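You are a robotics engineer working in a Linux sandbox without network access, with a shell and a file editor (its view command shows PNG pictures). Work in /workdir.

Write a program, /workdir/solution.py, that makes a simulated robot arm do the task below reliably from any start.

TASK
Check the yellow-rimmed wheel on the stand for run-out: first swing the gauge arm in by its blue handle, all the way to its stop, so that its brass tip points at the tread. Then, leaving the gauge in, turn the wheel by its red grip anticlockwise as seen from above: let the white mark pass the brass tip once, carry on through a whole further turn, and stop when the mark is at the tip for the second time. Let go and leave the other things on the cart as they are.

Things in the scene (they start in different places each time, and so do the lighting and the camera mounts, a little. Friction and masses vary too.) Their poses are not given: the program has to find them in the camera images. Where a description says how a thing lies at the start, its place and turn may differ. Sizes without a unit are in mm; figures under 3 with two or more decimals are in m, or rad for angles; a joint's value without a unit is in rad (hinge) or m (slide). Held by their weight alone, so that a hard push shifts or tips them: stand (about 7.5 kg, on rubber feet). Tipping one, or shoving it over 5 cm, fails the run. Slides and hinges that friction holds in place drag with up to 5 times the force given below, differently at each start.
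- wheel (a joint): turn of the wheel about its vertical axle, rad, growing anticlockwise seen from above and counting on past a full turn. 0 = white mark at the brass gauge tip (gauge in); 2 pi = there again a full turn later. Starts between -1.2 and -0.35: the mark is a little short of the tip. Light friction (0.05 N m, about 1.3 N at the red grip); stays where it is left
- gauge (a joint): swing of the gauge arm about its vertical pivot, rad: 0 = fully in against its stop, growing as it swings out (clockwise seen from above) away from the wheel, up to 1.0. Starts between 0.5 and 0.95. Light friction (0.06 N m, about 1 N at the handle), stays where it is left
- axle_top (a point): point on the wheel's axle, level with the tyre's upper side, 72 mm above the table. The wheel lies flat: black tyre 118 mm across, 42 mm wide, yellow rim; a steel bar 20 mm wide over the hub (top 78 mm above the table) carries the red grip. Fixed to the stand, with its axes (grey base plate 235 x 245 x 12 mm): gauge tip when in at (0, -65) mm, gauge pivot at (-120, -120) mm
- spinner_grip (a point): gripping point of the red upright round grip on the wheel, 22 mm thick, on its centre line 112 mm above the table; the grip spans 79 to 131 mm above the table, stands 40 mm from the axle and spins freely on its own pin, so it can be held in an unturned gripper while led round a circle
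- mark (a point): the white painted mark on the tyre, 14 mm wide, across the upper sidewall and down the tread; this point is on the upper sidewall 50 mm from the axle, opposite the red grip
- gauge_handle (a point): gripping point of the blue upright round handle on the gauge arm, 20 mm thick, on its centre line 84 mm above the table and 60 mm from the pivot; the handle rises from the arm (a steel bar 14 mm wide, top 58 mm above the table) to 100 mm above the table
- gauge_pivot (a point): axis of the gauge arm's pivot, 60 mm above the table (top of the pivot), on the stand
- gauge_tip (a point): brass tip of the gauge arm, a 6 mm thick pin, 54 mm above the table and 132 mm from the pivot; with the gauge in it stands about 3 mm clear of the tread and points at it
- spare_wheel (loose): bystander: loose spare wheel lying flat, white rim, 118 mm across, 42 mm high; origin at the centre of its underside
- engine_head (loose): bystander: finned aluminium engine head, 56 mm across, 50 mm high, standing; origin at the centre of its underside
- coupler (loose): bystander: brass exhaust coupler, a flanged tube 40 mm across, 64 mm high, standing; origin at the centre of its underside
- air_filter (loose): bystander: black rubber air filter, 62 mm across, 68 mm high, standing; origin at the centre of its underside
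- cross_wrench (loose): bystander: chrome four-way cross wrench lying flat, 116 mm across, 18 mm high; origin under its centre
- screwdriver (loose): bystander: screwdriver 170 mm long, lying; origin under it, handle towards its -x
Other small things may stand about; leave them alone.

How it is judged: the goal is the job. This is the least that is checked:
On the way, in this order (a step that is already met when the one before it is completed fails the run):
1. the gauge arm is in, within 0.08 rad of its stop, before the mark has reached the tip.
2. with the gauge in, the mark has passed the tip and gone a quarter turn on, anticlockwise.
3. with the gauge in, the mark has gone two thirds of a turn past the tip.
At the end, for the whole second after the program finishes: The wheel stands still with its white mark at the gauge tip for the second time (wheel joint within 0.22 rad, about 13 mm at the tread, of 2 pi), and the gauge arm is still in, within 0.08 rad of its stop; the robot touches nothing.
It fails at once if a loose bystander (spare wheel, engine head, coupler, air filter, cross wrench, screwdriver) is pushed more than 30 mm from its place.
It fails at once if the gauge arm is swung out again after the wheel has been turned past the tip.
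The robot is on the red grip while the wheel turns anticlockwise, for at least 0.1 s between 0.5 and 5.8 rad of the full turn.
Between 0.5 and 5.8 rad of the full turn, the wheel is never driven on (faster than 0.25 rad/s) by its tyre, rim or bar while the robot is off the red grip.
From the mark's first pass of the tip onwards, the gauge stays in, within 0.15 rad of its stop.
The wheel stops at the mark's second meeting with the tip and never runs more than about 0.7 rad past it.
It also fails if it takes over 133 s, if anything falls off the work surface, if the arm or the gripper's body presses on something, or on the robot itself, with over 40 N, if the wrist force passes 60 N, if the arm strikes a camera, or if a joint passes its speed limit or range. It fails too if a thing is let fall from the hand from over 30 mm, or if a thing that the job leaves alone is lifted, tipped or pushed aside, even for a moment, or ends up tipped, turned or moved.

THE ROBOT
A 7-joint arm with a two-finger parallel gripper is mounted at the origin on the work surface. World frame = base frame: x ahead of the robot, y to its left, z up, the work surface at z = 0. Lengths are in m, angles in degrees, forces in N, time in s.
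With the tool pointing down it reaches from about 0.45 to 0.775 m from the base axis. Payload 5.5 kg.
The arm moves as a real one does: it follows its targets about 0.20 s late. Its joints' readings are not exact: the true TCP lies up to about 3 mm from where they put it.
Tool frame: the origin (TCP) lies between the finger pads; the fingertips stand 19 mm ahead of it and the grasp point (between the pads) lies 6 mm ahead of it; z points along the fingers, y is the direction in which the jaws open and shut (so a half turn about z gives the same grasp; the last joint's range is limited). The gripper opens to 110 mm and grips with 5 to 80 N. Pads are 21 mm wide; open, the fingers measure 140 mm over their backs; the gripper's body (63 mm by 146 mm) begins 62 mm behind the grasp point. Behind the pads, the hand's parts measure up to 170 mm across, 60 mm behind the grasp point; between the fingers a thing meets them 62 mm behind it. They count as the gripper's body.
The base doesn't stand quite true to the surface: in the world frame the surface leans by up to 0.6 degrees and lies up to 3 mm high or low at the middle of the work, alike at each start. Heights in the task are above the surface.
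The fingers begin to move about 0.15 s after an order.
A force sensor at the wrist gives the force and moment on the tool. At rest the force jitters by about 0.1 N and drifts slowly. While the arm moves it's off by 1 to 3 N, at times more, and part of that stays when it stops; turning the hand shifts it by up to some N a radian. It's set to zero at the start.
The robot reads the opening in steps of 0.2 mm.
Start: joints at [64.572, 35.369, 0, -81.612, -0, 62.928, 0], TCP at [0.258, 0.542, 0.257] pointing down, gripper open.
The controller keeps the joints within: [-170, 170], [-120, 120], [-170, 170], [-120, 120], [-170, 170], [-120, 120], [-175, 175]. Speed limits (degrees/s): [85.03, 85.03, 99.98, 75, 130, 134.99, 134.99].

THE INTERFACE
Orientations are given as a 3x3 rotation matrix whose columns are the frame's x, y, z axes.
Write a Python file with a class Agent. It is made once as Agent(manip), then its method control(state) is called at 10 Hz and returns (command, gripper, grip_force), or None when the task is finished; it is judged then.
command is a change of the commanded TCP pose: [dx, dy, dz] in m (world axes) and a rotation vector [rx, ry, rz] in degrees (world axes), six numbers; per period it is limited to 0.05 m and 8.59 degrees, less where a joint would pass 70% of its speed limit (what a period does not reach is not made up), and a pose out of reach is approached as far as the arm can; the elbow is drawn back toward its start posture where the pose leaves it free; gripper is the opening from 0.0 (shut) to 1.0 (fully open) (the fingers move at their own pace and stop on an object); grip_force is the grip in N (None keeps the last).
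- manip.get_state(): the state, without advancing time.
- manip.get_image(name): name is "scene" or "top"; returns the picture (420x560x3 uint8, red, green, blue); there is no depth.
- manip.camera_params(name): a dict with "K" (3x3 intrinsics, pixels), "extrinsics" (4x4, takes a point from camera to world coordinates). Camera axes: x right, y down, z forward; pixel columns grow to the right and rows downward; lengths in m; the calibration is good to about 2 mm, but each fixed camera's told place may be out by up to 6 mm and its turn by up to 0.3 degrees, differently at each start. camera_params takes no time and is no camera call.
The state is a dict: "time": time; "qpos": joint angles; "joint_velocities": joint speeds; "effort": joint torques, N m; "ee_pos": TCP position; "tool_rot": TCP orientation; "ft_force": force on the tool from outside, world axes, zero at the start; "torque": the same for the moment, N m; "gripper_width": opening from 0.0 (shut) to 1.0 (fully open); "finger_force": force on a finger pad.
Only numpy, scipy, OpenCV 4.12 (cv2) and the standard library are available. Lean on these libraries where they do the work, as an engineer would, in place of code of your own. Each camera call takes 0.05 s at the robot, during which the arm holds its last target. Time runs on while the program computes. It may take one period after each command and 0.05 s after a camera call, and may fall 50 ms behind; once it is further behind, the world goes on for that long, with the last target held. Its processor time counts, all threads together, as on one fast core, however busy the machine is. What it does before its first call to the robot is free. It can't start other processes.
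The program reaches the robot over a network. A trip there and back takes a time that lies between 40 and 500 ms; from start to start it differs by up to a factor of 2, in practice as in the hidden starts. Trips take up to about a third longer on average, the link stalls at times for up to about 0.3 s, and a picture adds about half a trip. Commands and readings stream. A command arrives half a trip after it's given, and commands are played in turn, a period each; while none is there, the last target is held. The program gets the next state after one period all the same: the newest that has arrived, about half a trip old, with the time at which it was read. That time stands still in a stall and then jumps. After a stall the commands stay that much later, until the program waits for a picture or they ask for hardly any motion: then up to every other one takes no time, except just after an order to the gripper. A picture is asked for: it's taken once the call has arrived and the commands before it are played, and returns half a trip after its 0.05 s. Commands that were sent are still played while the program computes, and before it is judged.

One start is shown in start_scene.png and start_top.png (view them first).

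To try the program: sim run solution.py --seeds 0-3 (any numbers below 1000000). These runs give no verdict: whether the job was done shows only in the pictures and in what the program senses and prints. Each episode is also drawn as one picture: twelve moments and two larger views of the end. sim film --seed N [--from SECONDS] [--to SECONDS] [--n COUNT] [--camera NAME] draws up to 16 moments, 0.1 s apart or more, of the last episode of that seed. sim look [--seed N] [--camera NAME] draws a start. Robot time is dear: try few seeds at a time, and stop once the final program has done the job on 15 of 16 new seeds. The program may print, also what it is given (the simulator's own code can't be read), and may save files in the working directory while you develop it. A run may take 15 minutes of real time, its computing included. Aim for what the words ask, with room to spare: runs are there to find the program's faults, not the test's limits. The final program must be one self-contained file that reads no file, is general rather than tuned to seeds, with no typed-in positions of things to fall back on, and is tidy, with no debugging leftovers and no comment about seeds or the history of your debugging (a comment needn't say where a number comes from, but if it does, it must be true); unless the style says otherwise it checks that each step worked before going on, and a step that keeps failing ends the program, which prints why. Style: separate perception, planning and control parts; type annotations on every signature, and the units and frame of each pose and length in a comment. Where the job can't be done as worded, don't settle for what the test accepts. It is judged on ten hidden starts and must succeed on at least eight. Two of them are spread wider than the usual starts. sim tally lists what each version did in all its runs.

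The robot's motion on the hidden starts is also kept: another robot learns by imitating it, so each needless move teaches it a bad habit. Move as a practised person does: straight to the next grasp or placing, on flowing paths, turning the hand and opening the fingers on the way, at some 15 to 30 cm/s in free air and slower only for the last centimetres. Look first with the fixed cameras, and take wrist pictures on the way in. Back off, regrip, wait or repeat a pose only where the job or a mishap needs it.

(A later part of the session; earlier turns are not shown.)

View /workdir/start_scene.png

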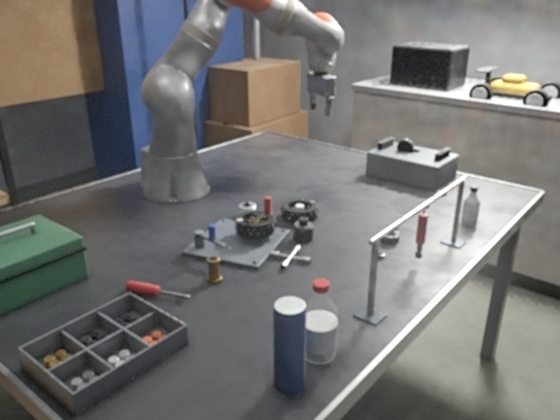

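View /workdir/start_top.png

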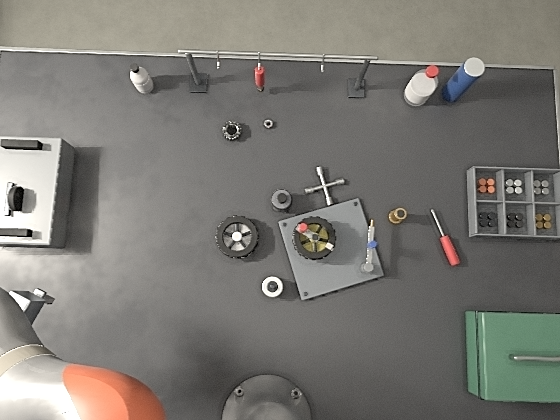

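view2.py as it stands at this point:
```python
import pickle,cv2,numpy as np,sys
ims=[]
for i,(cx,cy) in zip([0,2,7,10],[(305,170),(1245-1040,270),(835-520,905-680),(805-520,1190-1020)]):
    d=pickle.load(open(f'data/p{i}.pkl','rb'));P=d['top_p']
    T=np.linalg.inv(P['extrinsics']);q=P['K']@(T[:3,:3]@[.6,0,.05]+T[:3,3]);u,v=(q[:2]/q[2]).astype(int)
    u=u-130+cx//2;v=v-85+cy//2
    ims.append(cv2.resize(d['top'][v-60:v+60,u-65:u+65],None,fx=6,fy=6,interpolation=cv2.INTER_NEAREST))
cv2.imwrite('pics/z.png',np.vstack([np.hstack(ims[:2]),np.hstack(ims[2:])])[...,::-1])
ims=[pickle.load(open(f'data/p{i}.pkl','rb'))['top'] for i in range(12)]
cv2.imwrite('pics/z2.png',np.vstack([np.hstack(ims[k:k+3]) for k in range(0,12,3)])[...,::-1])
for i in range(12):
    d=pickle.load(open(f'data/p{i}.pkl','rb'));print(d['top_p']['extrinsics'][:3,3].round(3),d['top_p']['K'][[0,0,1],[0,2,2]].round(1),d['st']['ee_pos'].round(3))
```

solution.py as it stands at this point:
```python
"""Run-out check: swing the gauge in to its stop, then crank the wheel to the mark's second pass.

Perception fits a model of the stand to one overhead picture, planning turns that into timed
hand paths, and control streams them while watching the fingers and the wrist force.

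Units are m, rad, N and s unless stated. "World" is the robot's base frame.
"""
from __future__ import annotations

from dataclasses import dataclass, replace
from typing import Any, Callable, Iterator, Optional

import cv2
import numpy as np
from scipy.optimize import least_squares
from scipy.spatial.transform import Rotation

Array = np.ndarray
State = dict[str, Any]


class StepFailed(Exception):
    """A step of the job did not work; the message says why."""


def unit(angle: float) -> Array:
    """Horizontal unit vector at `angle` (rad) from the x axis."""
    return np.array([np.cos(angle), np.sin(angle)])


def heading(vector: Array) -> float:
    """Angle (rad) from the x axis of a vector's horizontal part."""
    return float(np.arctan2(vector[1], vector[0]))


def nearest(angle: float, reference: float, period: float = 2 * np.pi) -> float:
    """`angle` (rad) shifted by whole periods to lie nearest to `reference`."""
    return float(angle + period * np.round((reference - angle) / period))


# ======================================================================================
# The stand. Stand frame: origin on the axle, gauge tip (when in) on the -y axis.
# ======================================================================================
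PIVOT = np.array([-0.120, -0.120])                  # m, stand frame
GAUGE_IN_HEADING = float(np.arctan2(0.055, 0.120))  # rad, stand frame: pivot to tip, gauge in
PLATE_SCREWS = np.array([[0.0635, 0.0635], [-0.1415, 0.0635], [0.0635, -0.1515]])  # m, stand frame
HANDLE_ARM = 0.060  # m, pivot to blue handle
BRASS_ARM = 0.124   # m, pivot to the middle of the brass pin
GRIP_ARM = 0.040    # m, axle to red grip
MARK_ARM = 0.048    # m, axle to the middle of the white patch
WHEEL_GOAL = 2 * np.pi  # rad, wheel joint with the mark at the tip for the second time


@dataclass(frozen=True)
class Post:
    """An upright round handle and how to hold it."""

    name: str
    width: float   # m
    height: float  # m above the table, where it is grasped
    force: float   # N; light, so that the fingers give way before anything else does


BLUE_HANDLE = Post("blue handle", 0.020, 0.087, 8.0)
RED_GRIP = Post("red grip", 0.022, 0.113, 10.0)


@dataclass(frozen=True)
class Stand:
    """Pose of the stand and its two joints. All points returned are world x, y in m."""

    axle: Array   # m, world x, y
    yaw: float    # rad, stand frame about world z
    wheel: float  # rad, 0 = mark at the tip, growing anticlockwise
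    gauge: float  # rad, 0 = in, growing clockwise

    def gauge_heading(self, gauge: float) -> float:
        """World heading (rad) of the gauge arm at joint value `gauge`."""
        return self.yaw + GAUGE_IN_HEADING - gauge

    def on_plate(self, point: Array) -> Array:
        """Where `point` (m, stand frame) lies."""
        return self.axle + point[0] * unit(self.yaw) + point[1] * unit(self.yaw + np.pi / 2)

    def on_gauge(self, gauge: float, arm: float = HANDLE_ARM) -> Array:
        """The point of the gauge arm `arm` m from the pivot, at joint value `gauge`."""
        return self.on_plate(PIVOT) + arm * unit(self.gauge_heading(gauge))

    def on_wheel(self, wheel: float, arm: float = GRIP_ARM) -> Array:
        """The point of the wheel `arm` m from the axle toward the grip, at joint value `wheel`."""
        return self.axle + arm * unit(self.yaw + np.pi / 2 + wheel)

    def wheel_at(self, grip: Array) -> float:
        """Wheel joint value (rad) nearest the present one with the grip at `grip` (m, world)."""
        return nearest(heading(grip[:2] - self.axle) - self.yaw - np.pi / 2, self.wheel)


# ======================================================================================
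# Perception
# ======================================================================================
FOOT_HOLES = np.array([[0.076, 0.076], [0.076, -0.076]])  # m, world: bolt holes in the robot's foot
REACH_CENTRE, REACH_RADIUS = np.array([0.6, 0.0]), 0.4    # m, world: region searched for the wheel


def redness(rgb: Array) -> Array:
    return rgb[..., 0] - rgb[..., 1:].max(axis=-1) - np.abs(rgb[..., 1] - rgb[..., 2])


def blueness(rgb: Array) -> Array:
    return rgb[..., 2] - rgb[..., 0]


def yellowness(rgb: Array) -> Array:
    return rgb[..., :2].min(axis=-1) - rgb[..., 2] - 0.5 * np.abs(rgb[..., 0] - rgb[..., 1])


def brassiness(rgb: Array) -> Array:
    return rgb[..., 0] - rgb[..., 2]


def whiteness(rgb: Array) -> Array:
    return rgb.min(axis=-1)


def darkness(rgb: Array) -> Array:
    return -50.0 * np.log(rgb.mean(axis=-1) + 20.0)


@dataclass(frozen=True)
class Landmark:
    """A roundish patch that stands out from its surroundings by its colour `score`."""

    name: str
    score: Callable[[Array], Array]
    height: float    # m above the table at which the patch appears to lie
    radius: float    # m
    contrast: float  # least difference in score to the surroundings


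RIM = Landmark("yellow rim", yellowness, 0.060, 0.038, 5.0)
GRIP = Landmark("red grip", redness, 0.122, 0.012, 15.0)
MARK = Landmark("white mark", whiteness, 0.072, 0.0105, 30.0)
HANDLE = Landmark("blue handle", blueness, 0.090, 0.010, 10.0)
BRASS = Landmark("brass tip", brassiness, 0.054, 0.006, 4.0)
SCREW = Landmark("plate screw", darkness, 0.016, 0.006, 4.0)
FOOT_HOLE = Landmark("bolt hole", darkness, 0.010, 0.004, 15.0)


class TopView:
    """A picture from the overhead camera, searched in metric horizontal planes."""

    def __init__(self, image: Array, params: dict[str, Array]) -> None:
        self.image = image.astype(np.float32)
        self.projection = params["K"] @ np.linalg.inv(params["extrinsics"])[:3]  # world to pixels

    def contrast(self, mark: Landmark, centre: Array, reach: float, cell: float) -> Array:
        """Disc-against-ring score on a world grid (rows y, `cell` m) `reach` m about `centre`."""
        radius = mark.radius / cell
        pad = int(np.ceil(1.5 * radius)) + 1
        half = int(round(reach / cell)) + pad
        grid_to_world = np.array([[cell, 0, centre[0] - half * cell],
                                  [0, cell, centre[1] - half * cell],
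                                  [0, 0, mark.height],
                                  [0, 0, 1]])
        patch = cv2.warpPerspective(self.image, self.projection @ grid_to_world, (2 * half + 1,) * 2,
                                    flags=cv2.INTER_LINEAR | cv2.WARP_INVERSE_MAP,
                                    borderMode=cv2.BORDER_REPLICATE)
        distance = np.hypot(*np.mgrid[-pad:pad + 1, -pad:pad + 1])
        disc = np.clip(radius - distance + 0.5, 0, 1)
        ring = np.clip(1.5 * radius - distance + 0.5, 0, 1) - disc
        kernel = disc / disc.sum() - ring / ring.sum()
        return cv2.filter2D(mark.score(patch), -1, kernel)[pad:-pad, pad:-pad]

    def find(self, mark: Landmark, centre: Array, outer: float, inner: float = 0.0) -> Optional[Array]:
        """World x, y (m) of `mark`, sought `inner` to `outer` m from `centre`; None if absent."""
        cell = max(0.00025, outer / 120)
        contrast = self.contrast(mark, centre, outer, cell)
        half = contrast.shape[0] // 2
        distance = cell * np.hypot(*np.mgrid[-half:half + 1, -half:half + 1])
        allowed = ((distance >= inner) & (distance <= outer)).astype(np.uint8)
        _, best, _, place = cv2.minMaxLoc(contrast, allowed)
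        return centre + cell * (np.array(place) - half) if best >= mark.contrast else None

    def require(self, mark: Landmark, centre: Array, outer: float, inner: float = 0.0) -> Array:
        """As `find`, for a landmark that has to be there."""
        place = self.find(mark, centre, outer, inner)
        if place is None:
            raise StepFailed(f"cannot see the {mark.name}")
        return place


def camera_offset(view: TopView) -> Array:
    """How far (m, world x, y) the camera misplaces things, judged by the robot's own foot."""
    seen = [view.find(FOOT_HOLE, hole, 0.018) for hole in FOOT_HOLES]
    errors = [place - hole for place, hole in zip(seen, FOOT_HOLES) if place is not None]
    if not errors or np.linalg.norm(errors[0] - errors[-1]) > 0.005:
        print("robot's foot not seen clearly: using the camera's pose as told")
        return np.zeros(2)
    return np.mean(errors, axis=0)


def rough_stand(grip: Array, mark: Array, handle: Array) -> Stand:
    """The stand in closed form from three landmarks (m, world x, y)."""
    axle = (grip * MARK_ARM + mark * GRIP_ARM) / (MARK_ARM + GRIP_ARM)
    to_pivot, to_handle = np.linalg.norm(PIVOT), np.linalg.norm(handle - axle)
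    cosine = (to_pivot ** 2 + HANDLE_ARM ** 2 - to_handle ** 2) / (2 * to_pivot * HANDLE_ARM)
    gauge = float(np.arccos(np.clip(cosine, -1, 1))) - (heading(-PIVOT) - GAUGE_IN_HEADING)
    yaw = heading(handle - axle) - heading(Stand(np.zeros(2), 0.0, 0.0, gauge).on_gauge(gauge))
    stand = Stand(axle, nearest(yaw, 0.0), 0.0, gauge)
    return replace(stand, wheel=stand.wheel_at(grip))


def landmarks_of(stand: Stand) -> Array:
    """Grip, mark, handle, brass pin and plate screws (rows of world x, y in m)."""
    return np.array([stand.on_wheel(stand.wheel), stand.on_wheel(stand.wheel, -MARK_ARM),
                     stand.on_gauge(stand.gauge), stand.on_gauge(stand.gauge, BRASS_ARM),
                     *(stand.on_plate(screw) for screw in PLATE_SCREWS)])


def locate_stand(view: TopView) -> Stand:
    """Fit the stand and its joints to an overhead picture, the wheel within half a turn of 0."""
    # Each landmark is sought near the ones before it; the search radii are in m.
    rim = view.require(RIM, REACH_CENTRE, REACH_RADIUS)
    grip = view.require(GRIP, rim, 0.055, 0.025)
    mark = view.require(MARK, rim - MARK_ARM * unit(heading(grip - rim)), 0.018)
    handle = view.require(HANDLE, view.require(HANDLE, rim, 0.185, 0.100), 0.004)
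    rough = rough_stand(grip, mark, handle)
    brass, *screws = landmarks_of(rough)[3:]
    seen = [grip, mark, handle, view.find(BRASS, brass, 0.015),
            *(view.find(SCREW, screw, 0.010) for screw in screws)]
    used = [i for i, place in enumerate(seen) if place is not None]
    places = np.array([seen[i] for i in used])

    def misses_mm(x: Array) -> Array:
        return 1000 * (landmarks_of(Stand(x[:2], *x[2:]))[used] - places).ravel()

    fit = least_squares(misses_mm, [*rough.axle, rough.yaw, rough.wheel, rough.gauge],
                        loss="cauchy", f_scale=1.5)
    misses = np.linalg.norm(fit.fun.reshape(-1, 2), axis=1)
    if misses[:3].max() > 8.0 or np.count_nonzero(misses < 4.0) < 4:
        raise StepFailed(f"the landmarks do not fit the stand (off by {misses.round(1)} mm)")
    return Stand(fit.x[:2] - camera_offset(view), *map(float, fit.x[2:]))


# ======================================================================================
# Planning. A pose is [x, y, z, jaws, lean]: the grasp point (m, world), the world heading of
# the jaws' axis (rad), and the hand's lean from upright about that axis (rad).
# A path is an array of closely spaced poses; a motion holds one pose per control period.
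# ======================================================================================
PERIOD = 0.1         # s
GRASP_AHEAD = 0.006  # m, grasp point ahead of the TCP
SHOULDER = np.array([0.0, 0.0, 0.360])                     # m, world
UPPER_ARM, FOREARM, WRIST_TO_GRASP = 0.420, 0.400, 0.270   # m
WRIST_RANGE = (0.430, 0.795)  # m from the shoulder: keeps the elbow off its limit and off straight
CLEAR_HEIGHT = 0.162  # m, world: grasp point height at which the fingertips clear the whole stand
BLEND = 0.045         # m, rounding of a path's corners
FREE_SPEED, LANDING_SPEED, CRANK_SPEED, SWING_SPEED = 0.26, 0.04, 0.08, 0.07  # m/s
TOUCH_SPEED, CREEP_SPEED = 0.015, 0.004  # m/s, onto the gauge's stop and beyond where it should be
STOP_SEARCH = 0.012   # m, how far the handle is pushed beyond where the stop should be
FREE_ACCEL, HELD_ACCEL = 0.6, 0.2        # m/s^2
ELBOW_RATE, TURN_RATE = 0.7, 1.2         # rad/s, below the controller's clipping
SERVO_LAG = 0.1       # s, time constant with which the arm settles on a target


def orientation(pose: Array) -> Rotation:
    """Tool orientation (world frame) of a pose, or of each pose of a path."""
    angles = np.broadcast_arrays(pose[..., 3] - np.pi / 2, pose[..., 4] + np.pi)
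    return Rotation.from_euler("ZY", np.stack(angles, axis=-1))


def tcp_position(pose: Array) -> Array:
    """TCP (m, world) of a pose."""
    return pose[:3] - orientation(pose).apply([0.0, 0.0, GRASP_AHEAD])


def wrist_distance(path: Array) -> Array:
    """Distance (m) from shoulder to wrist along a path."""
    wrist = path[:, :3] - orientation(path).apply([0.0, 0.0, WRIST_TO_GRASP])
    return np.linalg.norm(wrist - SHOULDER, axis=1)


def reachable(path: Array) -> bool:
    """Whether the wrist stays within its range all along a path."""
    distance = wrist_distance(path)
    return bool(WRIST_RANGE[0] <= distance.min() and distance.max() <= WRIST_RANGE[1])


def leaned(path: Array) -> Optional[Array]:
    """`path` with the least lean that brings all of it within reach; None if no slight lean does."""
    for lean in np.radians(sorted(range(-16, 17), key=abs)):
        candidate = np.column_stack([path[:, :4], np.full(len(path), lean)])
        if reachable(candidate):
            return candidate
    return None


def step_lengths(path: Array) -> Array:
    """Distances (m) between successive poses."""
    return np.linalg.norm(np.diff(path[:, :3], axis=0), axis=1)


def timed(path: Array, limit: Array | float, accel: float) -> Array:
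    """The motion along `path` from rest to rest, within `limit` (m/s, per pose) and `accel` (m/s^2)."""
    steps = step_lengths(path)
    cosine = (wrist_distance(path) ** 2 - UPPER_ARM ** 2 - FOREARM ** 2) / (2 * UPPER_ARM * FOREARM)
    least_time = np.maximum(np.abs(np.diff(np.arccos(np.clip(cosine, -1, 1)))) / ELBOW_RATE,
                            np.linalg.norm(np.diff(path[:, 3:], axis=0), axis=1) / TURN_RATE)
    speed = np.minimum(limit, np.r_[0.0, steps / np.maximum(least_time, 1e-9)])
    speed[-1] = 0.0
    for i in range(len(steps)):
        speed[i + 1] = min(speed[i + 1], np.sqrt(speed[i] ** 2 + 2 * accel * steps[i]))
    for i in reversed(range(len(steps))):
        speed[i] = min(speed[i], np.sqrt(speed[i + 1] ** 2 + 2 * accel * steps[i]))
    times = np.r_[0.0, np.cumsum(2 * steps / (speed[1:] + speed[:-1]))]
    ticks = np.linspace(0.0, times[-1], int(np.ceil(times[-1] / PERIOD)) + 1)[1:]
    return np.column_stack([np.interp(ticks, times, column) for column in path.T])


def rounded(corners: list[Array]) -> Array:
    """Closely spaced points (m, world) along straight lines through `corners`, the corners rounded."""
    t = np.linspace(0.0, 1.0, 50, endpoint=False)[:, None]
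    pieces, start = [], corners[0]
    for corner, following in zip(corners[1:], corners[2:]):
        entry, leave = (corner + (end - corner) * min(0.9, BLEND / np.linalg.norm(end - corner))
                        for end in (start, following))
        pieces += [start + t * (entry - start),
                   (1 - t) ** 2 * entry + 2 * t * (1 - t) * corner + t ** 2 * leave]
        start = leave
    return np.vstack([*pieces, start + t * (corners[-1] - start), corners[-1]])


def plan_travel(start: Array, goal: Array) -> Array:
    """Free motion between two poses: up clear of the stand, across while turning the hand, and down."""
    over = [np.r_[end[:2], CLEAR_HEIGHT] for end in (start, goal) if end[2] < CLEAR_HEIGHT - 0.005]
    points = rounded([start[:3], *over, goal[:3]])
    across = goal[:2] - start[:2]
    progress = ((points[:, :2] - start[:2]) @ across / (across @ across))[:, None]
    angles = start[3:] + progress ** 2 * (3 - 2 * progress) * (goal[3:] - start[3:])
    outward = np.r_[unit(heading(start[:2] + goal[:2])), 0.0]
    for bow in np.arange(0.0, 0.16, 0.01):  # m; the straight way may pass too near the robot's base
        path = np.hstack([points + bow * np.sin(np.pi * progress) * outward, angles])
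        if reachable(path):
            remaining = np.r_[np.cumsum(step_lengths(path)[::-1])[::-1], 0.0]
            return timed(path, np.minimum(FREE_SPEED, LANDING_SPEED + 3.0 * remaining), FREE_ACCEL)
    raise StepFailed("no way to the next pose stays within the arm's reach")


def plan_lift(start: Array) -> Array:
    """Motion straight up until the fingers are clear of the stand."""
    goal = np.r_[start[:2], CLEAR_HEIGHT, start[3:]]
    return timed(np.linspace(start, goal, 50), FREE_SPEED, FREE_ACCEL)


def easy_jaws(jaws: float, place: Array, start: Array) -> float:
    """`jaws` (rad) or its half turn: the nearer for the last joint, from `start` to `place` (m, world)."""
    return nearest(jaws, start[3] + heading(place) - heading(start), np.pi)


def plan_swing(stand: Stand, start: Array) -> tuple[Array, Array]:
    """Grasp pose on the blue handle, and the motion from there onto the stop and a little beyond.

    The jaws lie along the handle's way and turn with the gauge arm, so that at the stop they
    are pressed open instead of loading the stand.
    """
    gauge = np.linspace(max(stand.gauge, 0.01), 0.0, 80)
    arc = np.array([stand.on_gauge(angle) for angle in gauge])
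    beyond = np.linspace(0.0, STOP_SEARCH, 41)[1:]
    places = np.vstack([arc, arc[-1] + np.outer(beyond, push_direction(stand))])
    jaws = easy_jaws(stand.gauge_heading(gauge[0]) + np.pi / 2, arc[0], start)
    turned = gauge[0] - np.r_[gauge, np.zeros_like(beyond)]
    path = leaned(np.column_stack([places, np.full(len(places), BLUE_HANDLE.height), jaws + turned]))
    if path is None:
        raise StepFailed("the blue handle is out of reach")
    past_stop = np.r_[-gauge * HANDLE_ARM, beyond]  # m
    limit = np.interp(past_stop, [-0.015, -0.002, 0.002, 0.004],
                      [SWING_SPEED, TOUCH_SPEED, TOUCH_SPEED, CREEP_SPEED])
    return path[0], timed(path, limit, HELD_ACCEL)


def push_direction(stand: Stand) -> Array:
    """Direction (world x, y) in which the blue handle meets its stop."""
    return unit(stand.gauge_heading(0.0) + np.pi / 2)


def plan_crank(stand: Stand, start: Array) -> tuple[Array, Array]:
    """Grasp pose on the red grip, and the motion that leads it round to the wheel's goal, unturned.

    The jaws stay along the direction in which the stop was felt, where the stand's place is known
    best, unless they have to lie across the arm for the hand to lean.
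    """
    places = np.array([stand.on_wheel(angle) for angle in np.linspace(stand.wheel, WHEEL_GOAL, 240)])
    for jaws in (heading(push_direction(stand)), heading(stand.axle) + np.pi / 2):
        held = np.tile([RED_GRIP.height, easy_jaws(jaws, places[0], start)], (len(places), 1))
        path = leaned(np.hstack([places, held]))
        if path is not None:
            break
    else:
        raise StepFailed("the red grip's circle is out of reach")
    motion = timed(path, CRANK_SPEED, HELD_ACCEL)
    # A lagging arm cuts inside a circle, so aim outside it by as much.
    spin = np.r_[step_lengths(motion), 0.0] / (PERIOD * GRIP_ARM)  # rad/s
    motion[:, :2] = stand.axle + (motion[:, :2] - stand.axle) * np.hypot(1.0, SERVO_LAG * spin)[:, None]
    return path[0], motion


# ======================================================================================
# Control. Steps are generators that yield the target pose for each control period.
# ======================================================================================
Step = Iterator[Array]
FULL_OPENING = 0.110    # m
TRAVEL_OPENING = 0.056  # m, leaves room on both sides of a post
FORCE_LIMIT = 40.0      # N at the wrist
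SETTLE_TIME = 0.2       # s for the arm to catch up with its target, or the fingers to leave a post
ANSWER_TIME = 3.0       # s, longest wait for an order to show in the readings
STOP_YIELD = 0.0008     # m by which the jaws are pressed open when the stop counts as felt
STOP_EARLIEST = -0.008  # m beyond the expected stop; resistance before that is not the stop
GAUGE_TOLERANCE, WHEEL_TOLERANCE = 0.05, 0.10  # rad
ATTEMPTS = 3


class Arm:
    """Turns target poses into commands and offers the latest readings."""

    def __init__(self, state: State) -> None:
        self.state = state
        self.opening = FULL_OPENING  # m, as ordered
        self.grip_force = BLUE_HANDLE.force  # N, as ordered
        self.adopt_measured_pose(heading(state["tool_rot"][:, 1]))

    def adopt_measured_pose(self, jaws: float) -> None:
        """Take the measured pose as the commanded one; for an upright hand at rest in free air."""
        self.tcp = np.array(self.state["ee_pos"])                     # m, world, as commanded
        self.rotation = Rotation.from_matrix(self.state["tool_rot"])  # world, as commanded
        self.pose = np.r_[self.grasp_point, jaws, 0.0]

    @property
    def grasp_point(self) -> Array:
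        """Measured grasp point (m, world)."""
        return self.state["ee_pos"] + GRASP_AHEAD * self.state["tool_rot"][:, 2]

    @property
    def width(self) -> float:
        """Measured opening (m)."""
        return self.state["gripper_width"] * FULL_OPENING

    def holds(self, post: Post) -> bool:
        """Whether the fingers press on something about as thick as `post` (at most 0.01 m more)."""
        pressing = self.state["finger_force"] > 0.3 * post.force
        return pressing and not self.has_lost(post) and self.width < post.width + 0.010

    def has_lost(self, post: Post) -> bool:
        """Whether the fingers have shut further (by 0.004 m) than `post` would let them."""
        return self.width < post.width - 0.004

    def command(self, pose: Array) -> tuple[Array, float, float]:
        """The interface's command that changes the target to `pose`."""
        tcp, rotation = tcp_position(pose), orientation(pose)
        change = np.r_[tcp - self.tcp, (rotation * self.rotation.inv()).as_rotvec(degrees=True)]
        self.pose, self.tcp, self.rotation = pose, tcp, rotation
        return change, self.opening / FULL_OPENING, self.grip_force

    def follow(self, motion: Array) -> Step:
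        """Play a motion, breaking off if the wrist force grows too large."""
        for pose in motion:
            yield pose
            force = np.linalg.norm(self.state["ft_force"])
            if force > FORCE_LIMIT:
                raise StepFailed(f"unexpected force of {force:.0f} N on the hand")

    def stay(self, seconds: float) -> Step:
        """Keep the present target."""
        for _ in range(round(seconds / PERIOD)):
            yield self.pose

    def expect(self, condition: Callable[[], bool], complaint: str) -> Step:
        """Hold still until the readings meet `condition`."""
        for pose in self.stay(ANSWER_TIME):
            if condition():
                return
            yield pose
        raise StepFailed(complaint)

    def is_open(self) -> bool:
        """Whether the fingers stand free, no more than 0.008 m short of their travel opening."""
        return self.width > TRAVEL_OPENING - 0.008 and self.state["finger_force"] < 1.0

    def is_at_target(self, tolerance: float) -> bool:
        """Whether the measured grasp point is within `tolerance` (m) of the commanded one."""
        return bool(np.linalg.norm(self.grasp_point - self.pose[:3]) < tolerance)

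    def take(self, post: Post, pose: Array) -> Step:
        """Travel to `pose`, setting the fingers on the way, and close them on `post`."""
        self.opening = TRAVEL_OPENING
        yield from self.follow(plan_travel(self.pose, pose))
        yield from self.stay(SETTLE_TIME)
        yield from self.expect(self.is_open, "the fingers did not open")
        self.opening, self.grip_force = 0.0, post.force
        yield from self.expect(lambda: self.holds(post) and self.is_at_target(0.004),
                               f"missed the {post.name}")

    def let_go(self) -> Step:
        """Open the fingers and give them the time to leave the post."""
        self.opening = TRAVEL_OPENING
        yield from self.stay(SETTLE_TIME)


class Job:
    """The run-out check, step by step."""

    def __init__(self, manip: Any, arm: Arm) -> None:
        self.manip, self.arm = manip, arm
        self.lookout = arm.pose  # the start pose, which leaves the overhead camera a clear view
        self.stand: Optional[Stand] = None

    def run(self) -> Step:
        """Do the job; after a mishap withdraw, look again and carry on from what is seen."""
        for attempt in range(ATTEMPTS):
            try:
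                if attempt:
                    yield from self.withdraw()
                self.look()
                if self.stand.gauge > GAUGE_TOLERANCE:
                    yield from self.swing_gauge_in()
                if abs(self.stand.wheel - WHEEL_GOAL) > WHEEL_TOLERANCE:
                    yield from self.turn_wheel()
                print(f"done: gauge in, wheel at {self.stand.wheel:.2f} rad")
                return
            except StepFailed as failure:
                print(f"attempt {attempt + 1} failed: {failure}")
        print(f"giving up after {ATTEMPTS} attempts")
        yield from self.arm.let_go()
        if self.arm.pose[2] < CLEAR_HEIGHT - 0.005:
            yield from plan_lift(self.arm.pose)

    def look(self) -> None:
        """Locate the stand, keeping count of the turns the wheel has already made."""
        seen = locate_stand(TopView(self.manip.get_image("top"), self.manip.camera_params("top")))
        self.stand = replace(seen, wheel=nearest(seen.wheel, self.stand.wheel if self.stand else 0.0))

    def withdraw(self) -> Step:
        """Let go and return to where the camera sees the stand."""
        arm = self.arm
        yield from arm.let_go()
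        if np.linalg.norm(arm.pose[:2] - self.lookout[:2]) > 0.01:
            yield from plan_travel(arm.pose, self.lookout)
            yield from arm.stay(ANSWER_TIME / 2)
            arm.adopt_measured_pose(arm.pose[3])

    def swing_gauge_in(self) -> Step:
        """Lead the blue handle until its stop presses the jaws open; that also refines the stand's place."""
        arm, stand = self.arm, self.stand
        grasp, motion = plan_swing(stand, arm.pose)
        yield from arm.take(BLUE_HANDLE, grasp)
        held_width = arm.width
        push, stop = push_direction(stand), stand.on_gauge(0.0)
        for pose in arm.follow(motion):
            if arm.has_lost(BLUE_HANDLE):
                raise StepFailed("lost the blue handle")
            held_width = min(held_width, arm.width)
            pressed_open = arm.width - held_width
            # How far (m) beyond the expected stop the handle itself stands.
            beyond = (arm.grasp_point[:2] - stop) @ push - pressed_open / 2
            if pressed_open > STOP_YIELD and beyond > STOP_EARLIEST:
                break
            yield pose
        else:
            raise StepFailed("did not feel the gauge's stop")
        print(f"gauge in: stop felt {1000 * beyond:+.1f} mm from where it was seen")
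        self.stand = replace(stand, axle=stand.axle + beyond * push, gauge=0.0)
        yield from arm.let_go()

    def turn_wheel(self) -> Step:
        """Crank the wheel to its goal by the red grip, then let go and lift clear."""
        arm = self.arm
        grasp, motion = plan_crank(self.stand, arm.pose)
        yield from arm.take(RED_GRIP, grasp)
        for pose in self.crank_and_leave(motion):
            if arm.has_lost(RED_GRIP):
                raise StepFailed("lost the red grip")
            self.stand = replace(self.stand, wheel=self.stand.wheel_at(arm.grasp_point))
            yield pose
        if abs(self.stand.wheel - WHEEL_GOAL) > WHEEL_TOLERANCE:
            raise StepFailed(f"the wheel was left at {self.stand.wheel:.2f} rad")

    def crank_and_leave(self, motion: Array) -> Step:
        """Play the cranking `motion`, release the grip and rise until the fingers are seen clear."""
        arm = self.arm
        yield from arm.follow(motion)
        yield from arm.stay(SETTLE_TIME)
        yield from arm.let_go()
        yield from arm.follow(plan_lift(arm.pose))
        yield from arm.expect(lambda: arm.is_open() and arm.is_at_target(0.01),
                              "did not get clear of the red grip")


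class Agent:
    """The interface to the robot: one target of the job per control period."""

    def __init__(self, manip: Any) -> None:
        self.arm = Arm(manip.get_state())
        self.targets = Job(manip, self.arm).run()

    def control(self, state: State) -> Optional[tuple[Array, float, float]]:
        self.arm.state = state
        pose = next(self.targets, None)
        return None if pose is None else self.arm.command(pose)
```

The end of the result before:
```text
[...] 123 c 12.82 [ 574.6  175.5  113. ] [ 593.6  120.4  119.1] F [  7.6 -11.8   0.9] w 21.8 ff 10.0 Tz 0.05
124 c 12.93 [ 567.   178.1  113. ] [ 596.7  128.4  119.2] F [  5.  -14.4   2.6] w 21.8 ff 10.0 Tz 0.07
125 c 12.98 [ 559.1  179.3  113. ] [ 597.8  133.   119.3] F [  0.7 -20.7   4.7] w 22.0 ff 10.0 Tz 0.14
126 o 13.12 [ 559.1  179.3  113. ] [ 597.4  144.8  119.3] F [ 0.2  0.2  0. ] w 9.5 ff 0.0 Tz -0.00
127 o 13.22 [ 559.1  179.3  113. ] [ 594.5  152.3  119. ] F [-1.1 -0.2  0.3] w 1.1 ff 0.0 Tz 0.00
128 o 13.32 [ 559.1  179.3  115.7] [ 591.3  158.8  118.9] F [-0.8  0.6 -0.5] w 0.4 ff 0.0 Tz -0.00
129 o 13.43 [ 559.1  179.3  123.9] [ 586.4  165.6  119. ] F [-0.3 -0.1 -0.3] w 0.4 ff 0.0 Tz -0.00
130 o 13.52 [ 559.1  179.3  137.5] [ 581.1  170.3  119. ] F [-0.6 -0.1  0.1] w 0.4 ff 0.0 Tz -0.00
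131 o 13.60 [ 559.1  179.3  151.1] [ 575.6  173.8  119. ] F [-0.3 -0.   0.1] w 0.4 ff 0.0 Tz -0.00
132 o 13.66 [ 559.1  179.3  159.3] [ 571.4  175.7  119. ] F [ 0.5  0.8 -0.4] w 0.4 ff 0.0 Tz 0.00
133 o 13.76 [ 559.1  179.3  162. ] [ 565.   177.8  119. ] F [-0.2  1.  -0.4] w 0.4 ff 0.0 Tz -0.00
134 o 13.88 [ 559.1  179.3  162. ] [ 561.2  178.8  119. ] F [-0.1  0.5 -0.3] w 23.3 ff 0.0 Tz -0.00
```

```bash
cd /workdir; sed -i 's/Post("red grip", 0.022, 0.113, 10.0)/Post("red grip", 0.022, 0.113, 25.0)/' solution.py
cat solution.py devtail.py > dev.py; for s in 1014 148; do sim run dev.py --seeds $s; done
cat > an.py <<'E'
import pickle,numpy as np,sys
np.set_printoptions(precision=1,suppress=True,linewidth=220,sign=' ')
for f in sys.argv[1:]:
    L=[l[0] for l in pickle.load(open(f,'rb')) if l[0]['finger_force']>9 and l[0]['ee_pos'][2]>.11]
    P=np.array([s['ee_pos'][:2] for s in L]);c=(P.max(0)+P.min(0))/2
    r=P-c;R=np.linalg.norm(r,axis=1);r/=R[:,None];F=np.array([s['ft_force'] for s in L]);Ft=np.array([s['tool_rot'].T@s['ft_force'] for s in L])
    Tz=np.array([s['torque'][2] for s in L])
    k=slice(6,None,2);print(f)
    print(' rad',(F[:,:2]*r).sum(1)[k]);print(' tan',(F[:,1]*r[:,0]-F[:,0]*r[:,1])[k]);print(' z  ',F[k,2]);print(' Fy ',Ft[k,1]);print(' R  ',R[k]*1e3)
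    print(' off',np.where(abs(Ft[:,1])>6,1e3*Tz/Ft[:,1],0)[k])
E
ls data/log*; python3 an.py data/logx.pkl data/log4.pkl data/log5.pkl $(ls -t data/log*.pkl | head -2)
sim look --seed 1006 --camera top; python3 - <<'E'
import cv2,glob,numpy as np
f=glob.glob('pics/look_*.png');print(f,[np.median(cv2.imread(x)) for x in f],np.percentile([np.median(cv2.imread(x)) for x in glob.glob('looks/*')],[0,5,50,95,100]))
E
```

```text
seed 1014: ran (21.69 s, 0.12 s of it while the program computed)
  peaks (forces smoothed over 0.04 s; joint_speed as a share of its limit): {'wrist_N': 18.82, 'joint_speed': 0.32}
  printed:
    seen [0.5572 0.1386] [ 0.73 -0.78  0.62]
    gauge in: stop felt -0.1 mm from where it was seen
    done: gauge in, wheel at 6.28 rad
    t_end 15.2083 est [0.557 0.139] 0.73
    TRUTH wheel -0.018 gauge 0.013 axle [0.5564 0.1386]
    log 10
seed 1014 drawn, picture: /workdir/pics/film_39_1014.png
1 run
seed 148: ran (22.32 s, 0.12 s of it while the program computed)
  peaks (forces smoothed over 0.04 s; joint_speed as a share of its limit): {'wrist_N': 24.87, 'joint_speed': 0.39}
  printed:
    seen [ 0.4673 -0.0323] [ 0.47 -0.87  0.96]
    gauge in: stop felt -1.6 mm from where it was seen
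    done: gauge in, wheel at 6.28 rad
    t_end 15.6167 est [ 0.469 -0.033] 0.47
    TRUTH wheel -0.026 gauge 0.007 axle [ 0.4668 -0.0326]
    log 11
seed 148 drawn, picture: /workdir/pics/film_40_148.png
1 run
data/log.pkl
data/log1.pkl
data/log10.pkl
data/log11.pkl
data/log2.pkl
data/log3.pkl
data/log4.pkl
data/log5.pkl
data/log6.pkl
data/log7.pkl
data/log8.pkl
data/logx.pkl
data/logx.pkl
 rad [-2.1 -2.7 -5.7 -6.9 -6.  -4.4 -3.  -0.4  2.7  5.6  8.6  9.3 11.3 13.5]
 tan [-1.  -6.6 -7.8 -7.  -7.6 -7.3 -6.4 -7.2 -6.8 -6.2 -6.3 -6.  -6.5 -7.1]
 z   [ 3.9  0.4  0.3  0.5  0.6  3.   5.9  8.6 11.7 11.5  9.3  5.9  1.3 -2.5]
 Fy  [ -1.7  -7.1  -9.7  -9.7  -7.8  -3.5   0.5   5.3   7.3   5.6   1.4  -2.8  -9.1 -14.4]
 R   [ 39.8  39.9  39.9  39.7  39.7  39.8  39.9  40.   40.   40.   40.   39.9  39.9  39.8]
 off [ 0.  -3.8 -3.2 -3.6 -3.7  0.   0.   0.  -3.9  0.   0.   0.  -4.3 -4.9]
data/log4.pkl
 rad [-1.9 -4.  -5.7 -5.5 -3.6 -1.   0.7  2.4  4.5  6.3  8.9 10.  10.7 11.6 10.7  8.8  6.   2.5 -0.4 -2.5 -5.3 -7.7]
 tan [ 0.  -5.7 -5.9 -5.4 -5.3 -5.2 -5.2 -5.2 -5.4 -5.4 -5.  -5.7 -6.3 -6.4 -5.2 -5.7 -5.3 -4.8 -5.9 -4.8 -4.6 -4.7]
 z   [ 7.7  4.5  4.9  4.8  7.8 12.1 16.1 19.9 21.5 21.1 17.8 11.1  7.5  5.3 -0.5 -1.7 -0.3  1.5  4.5  6.5  6.4  6.9]
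 Fy  [ -0.5  -6.6  -7.9  -7.7  -5.1  -0.6   2.8   5.4   6.5   5.1   0.4  -4.   -7.6  -9.6 -11.9 -10.   -6.8  -4.7  -5.4  -5.1  -6.9  -9. ]
 R   [ 39.9  39.9  39.9  39.7  39.7  39.7  39.8  39.9  39.9  40.   39.9  39.9  39.9  39.9  39.8  39.8  39.7  39.7  39.7  39.6  39.8  39.9]
 off [ 0.  -3.3 -3.7 -4.5  0.   0.   0.   0.  -3.9  0.   0.   0.  -4.1 -3.6 -3.5 -3.8 -3.8  0.   0.   0.  -3.6 -3.8]
data/log5.pkl
 rad [-0.4 -0.7 -1.8 -1.9 -2.6 -2.2 -1.9  0.7  4.3  8.4 10.6 11.2  9.5  7.7  5.8  5.5  5.7  5.4  2.6  0.4 -0.2 -3.3 -4.6]
 tan [-1.3 -5.9 -5.8 -5.8 -5.5 -6.1 -6.3 -6.3 -6.7 -6.6 -6.4 -5.8 -5.8 -5.3 -6.1 -5.6 -5.9 -5.8 -6.4 -5.7 -5.3 -4.9 -5.5]
 z   [ 2.3  1.6  1.7  1.4  1.5  1.   1.5  4.7  9.3 14.6 15.1 12.7  9.9  7.1  4.5  1.8 -0.4 -0.7 -1.6 -1.6 -0.7 -0.5  0.1]
 Fy  [-1.3 -5.9 -6.1 -6.  -5.5 -4.1 -1.9  3.4  7.9  8.6  6.4 -0.6 -4.4 -6.1 -6.7 -7.6 -8.2 -6.9 -5.9 -4.6 -4.  -5.3 -6.5]
 R   [ 40.   40.   40.   39.9  39.9  39.8  39.7  39.8  39.8  39.8  39.8  39.8  39.9  39.9  39.9  39.9  39.9  39.9  39.8  39.8  39.8  39.9  39.9]
 off [ 0.   0.   0.9  1.1  0.   0.   0.   0.  -0.3  0.8  1.6  0.   0.  -1.9  0.4  0.3  0.8 -0.1  0.   0.   0.   0.  -0.5]
data/log11.pkl
 rad [-2.2 -3.7 -6.2 -4.8 -2.   0.2  2.3  3.9  4.7  7.2  9.   9.6 10.  10.2 10.1  8.7  5.3  2.1 -0.7 -1.  -4.9 -6.8]
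 tan [ 0.  -5.5 -5.4 -5.7 -5.5 -5.3 -5.3 -5.6 -5.6 -5.3 -4.8 -6.2 -6.1 -5.3 -5.7 -5.4 -5.2 -5.9 -5.2 -4.7 -4.5 -4.4]
 z   [ 5.9  2.9  2.4  3.8  6.8 10.6 15.5 19.3 21.  20.2 15.3 11.5  9.5  0.8 -2.4 -2.9 -2.7  0.4  2.3  4.4  4.6  4.5]
 Fy  [ -0.6  -6.3  -7.7  -7.4  -3.7   0.3   4.2   6.7   7.    4.8   0.3  -2.3  -4.2 -10.5 -11.6  -9.7  -6.8  -5.8  -4.9  -3.9  -6.5  -8. ]
 R   [ 39.9  40.   40.   39.8  39.8  39.8  39.9  39.9  39.9  39.9  39.9  39.8  39.8  39.8  39.8  39.8  39.7  39.8  39.7  39.7  39.8  39.9]
 off [ 0.  -1.2 -1.5 -1.6  0.   0.   0.  -1.9 -1.8  0.   0.   0.   0.  -1.8 -1.2 -1.1 -2.5  0.   0.   0.  -1.5 -2. ]
data/log10.pkl
 rad [-2.3 -3.  -5.8 -6.8 -5.6 -3.7 -2.2  0.4  3.4  6.2  8.9  9.3 11.3 12.8 13.  11.   6.6  2.4 -0.5 -3.7 -6.7]
 tan [-0.9 -6.6 -7.9 -7.  -7.6 -7.3 -6.5 -7.2 -6.9 -6.3 -6.4 -6.  -6.7 -7.  -7.  -5.7 -6.6 -5.8 -6.6 -6.6 -6.1]
 z   [ 4.2  0.4  0.2  0.4  0.7  3.5  6.7  9.5 12.7 12.2  9.7  6.2  1.  -4.  -5.5 -4.8 -3.3 -1.1  0.9  0.6  0.3]
 Fy  [ -1.7  -7.2  -9.8  -9.7  -7.4  -2.8   1.3   5.8   7.6   5.5   1.3  -2.9  -9.1 -13.7 -14.7 -11.1  -7.9  -5.7  -6.1  -7.1  -8.8]
 R   [ 39.9  39.9  39.9  39.7  39.6  39.7  39.8  39.9  39.9  40.   40.   40.   40.   39.9  39.8  39.7  39.7  39.7  39.7  39.6  39.7]
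 off [ 0.  -3.7 -3.2 -3.5 -3.6  0.   0.   0.  -3.8  0.   0.   0.  -4.2 -4.2 -3.8 -4.1 -3.6  0.  -3.8 -2.8 -4. ]
picture: /workdir/pics/look_83.png
['pics/look_83.png'] [np.float64(115.0)] [103.   105.   114.   123.05 129.  ]
```

```bash
cd /workdir; python3 - <<'E'
s=open('solution.py').read()
def r(a,b):
    global s
    assert s.count(a)==1,a
    s=s.replace(a,b)
r("    force: float   # N; light, so that the fingers give way before anything else does\n","    force: float   # N, grip force\n")
r('0.087, 8.0)\n','0.087, 8.0)  # lightly: the fingers are to give way at the stop\n')
r('0.113, 25.0)\n','0.113, 25.0)       # firmly: it spins, so it rolls off a lone pad\n')
open('solution.py','w').write(s)
E
sim run solution.py --seeds 2000-2015 | grep -v -e drawn -e printed; sim tally | tail -1
python3 - <<'E'
import cv2,glob,numpy as np
ims=[]
for s in range(2000,2016):
    im=cv2.imread(sorted(glob.glob(f'pics/film_*_{s}.png'))[-1])
    z=cv2.resize(im[850:980,790:970],None,fx=2.5,fy=2.5,interpolation=cv2.INTER_CUBIC)
    cv2.putText(z,str(s),(5,20),0,.7,(0,255,255),2);ims.append(z)
cv2.imwrite('pics/z.png',np.vstack([np.hstack(ims[k:k+4]) for k in range(0,16,4)]))
E
```

View /workdir/pics/z.png

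```text
seed 2000: ran (17.47 s, 0.07 s of it while the program computed)
  peaks (forces smoothed over 0.04 s; joint_speed as a share of its limit): {'wrist_N': 24.46, 'joint_speed': 0.38}
    gauge in: stop felt -0.7 mm from where it was seen
    done: gauge in, wheel at 6.28 rad
seed 2001: ran (18.22 s, 0.06 s of it while the program computed)
  peaks (forces smoothed over 0.04 s; joint_speed as a share of its limit): {'wrist_N': 20.52, 'joint_speed': 0.37}
    gauge in: stop felt +0.1 mm from where it was seen
    done: gauge in, wheel at 6.28 rad
seed 2002: ran (15.57 s, 0.07 s of it while the program computed)
  peaks (forces smoothed over 0.04 s; joint_speed as a share of its limit): {'wrist_N': 23.09, 'joint_speed': 0.49}
    gauge in: stop felt -2.1 mm from where it was seen
    done: gauge in, wheel at 6.28 rad
seed 2003: ran (16.52 s, 0.06 s of it while the program computed)
  peaks (forces smoothed over 0.04 s; joint_speed as a share of its limit): {'wrist_N': 20.06, 'joint_speed': 0.32}
    gauge in: stop felt -1.0 mm from where it was seen
    done: gauge in, wheel at 6.28 rad
seed 2004: ran (17.37 s, 0.06 s of it while the program computed)
  peaks (forces smoothed over 0.04 s; joint_speed as a share of its limit): {'wrist_N': 23.02, 'joint_speed': 0.4}
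    gauge in: stop felt -1.5 mm from where it was seen
    done: gauge in, wheel at 6.28 rad
seed 2005: ran (18.17 s, 0.06 s of it while the program computed)
  peaks (forces smoothed over 0.04 s; joint_speed as a share of its limit): {'wrist_N': 19.86, 'joint_speed': 0.37}
    gauge in: stop felt +0.2 mm from where it was seen
    done: gauge in, wheel at 6.28 rad
seed 2006: ran (17.36 s, 0.07 s of it while the program computed)
  peaks (forces smoothed over 0.04 s; joint_speed as a share of its limit): {'wrist_N': 24.4, 'joint_speed': 0.5}
    gauge in: stop felt -1.5 mm from where it was seen
    done: gauge in, wheel at 6.28 rad
seed 2007: ran (18.37 s, 0.06 s of it while the program computed)
  peaks (forces smoothed over 0.04 s; joint_speed as a share of its limit): {'wrist_N': 24.63, 'joint_speed': 0.38}
    gauge in: stop felt -2.0 mm from where it was seen
    done: gauge in, wheel at 6.28 rad
seed 2008: ran (17.02 s, 0.06 s of it while the program computed)
  peaks (forces smoothed over 0.04 s; joint_speed as a share of its limit): {'wrist_N': 27.51, 'joint_speed': 0.51}
    gauge in: stop felt -0.7 mm from where it was seen
    done: gauge in, wheel at 6.28 rad
seed 2009: ran (17.48 s, 0.06 s of it while the program computed)
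  peaks (forces smoothed over 0.04 s; joint_speed as a share of its limit): {'wrist_N': 27.11, 'joint_speed': 0.41}
    gauge in: stop felt -0.7 mm from where it was seen
    done: gauge in, wheel at 6.28 rad
seed 2010: ran (16.89 s, 0.06 s of it while the program computed)
  peaks (forces smoothed over 0.04 s; joint_speed as a share of its limit): {'wrist_N': 19.18, 'joint_speed': 0.36}
    gauge in: stop felt +0.1 mm from where it was seen
    done: gauge in, wheel at 6.28 rad
seed 2011: ran (17.95 s, 0.07 s of it while the program computed)
  peaks (forces smoothed over 0.04 s; joint_speed as a share of its limit): {'wrist_N': 26.31, 'joint_speed': 0.48}
    gauge in: stop felt -2.6 mm from where it was seen
    done: gauge in, wheel at 6.28 rad
seed 2012: ran (17.56 s, 0.06 s of it while the program computed)
  peaks (forces smoothed over 0.04 s; joint_speed as a share of its limit): {'wrist_N': 18.55, 'joint_speed': 0.39}
    gauge in: stop felt +1.2 mm from where it was seen
    done: gauge in, wheel at 6.28 rad
seed 2013: ran (17.42 s, 0.06 s of it while the program computed)
  peaks (forces smoothed over 0.04 s; joint_speed as a share of its limit): {'wrist_N': 23.32, 'joint_speed': 0.44}
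    gauge in: stop felt -1.1 mm from where it was seen
    done: gauge in, wheel at 6.28 rad
seed 2014: ran (16.77 s, 0.05 s of it while the program computed)
  peaks (forces smoothed over 0.04 s; joint_speed as a share of its limit): {'wrist_N': 24.94, 'joint_speed': 0.36}
    gauge in: stop felt -1.6 mm from where it was seen
    done: gauge in, wheel at 6.28 rad
seed 2015: ran (18.02 s, 0.07 s of it while the program computed)
  peaks (forces smoothed over 0.04 s; joint_speed as a share of its limit): {'wrist_N': 19.6, 'joint_speed': 0.37}
    gauge in: stop felt -0.3 mm from where it was seen
    done: gauge in, wheel at 6.28 rad
16 run
version 11, solution.py as it stands: 16 runs, on seeds 2000-2015; peak wrist force 28 N, highest fall 0 mm, largest shift of a thing to be left alone 0 mm
```

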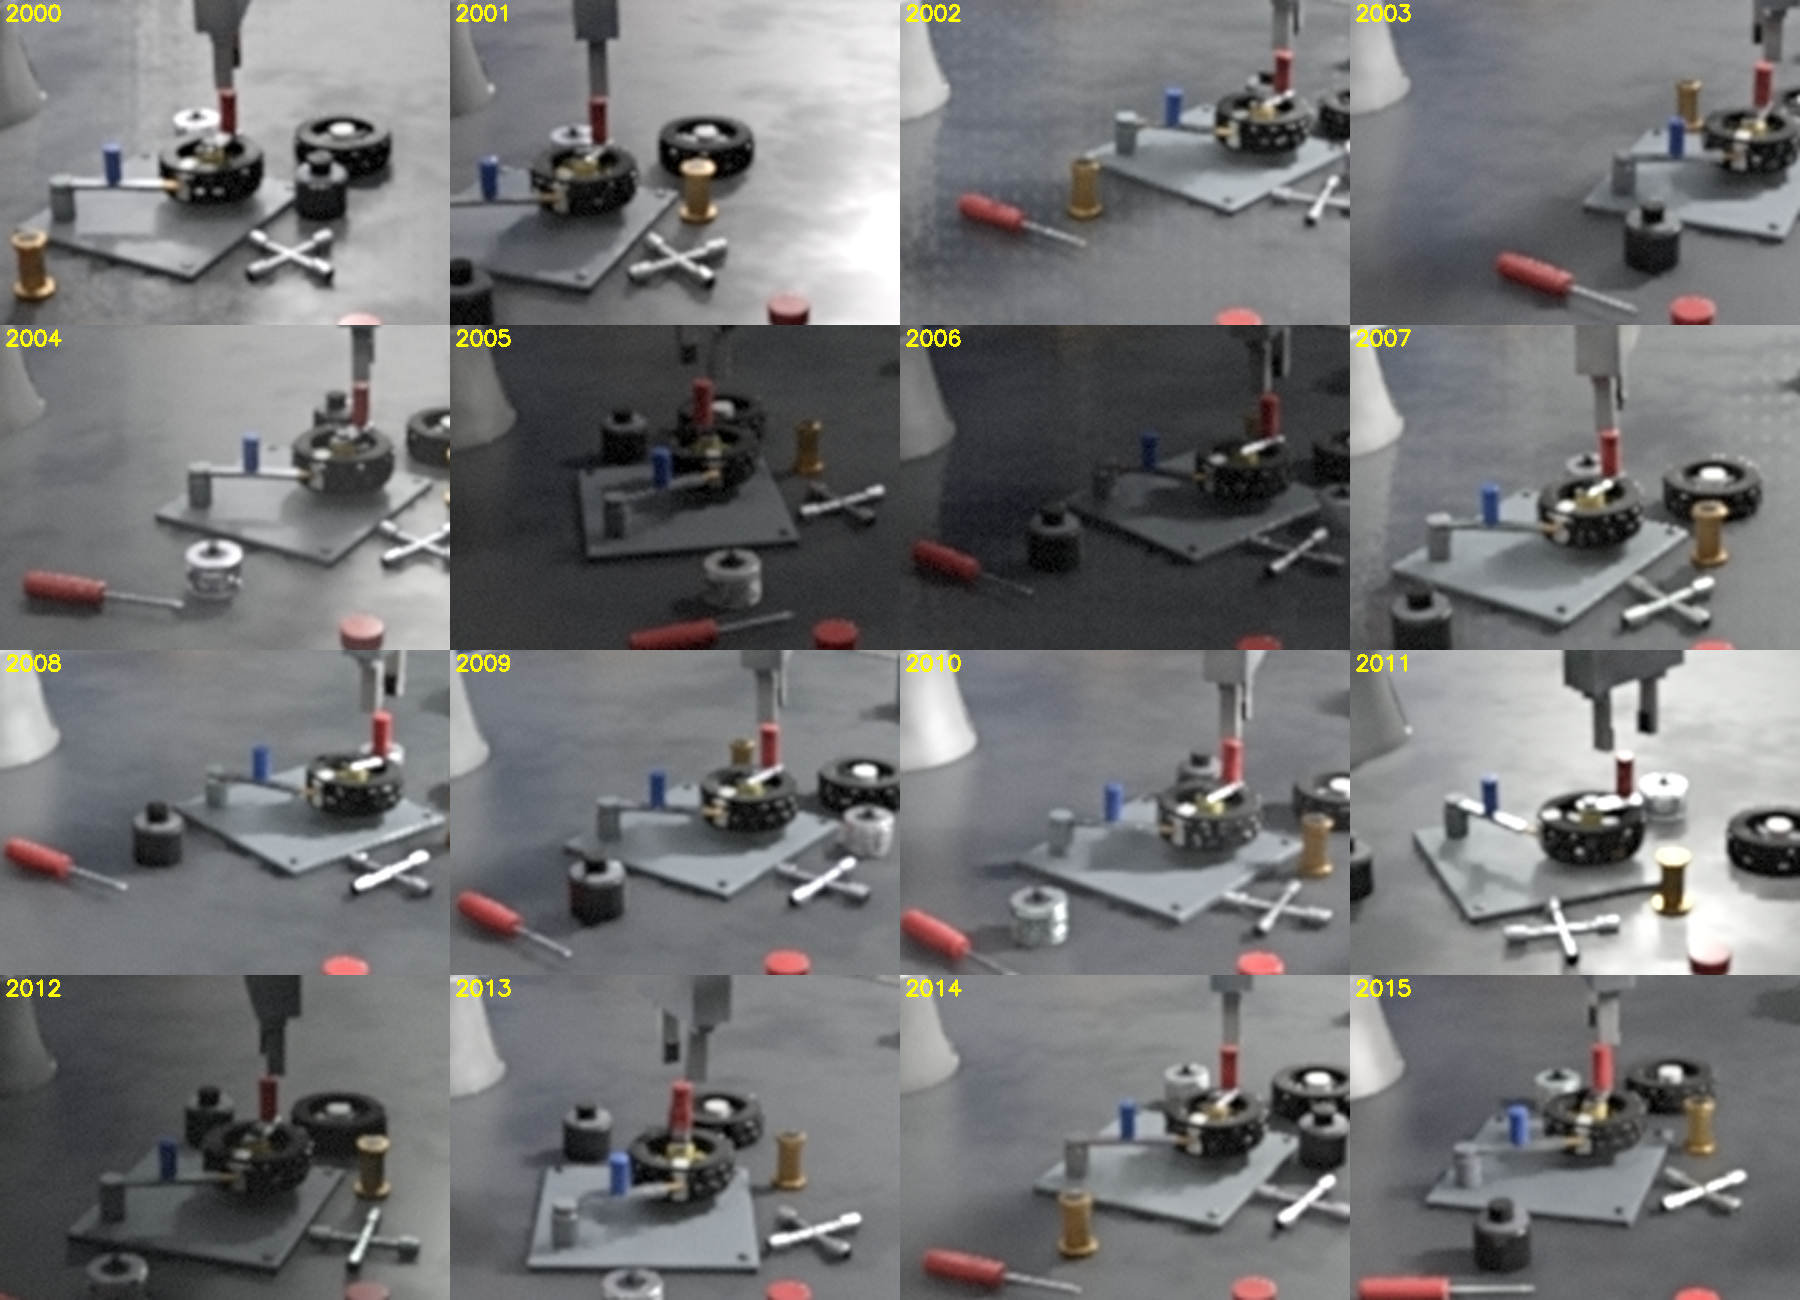

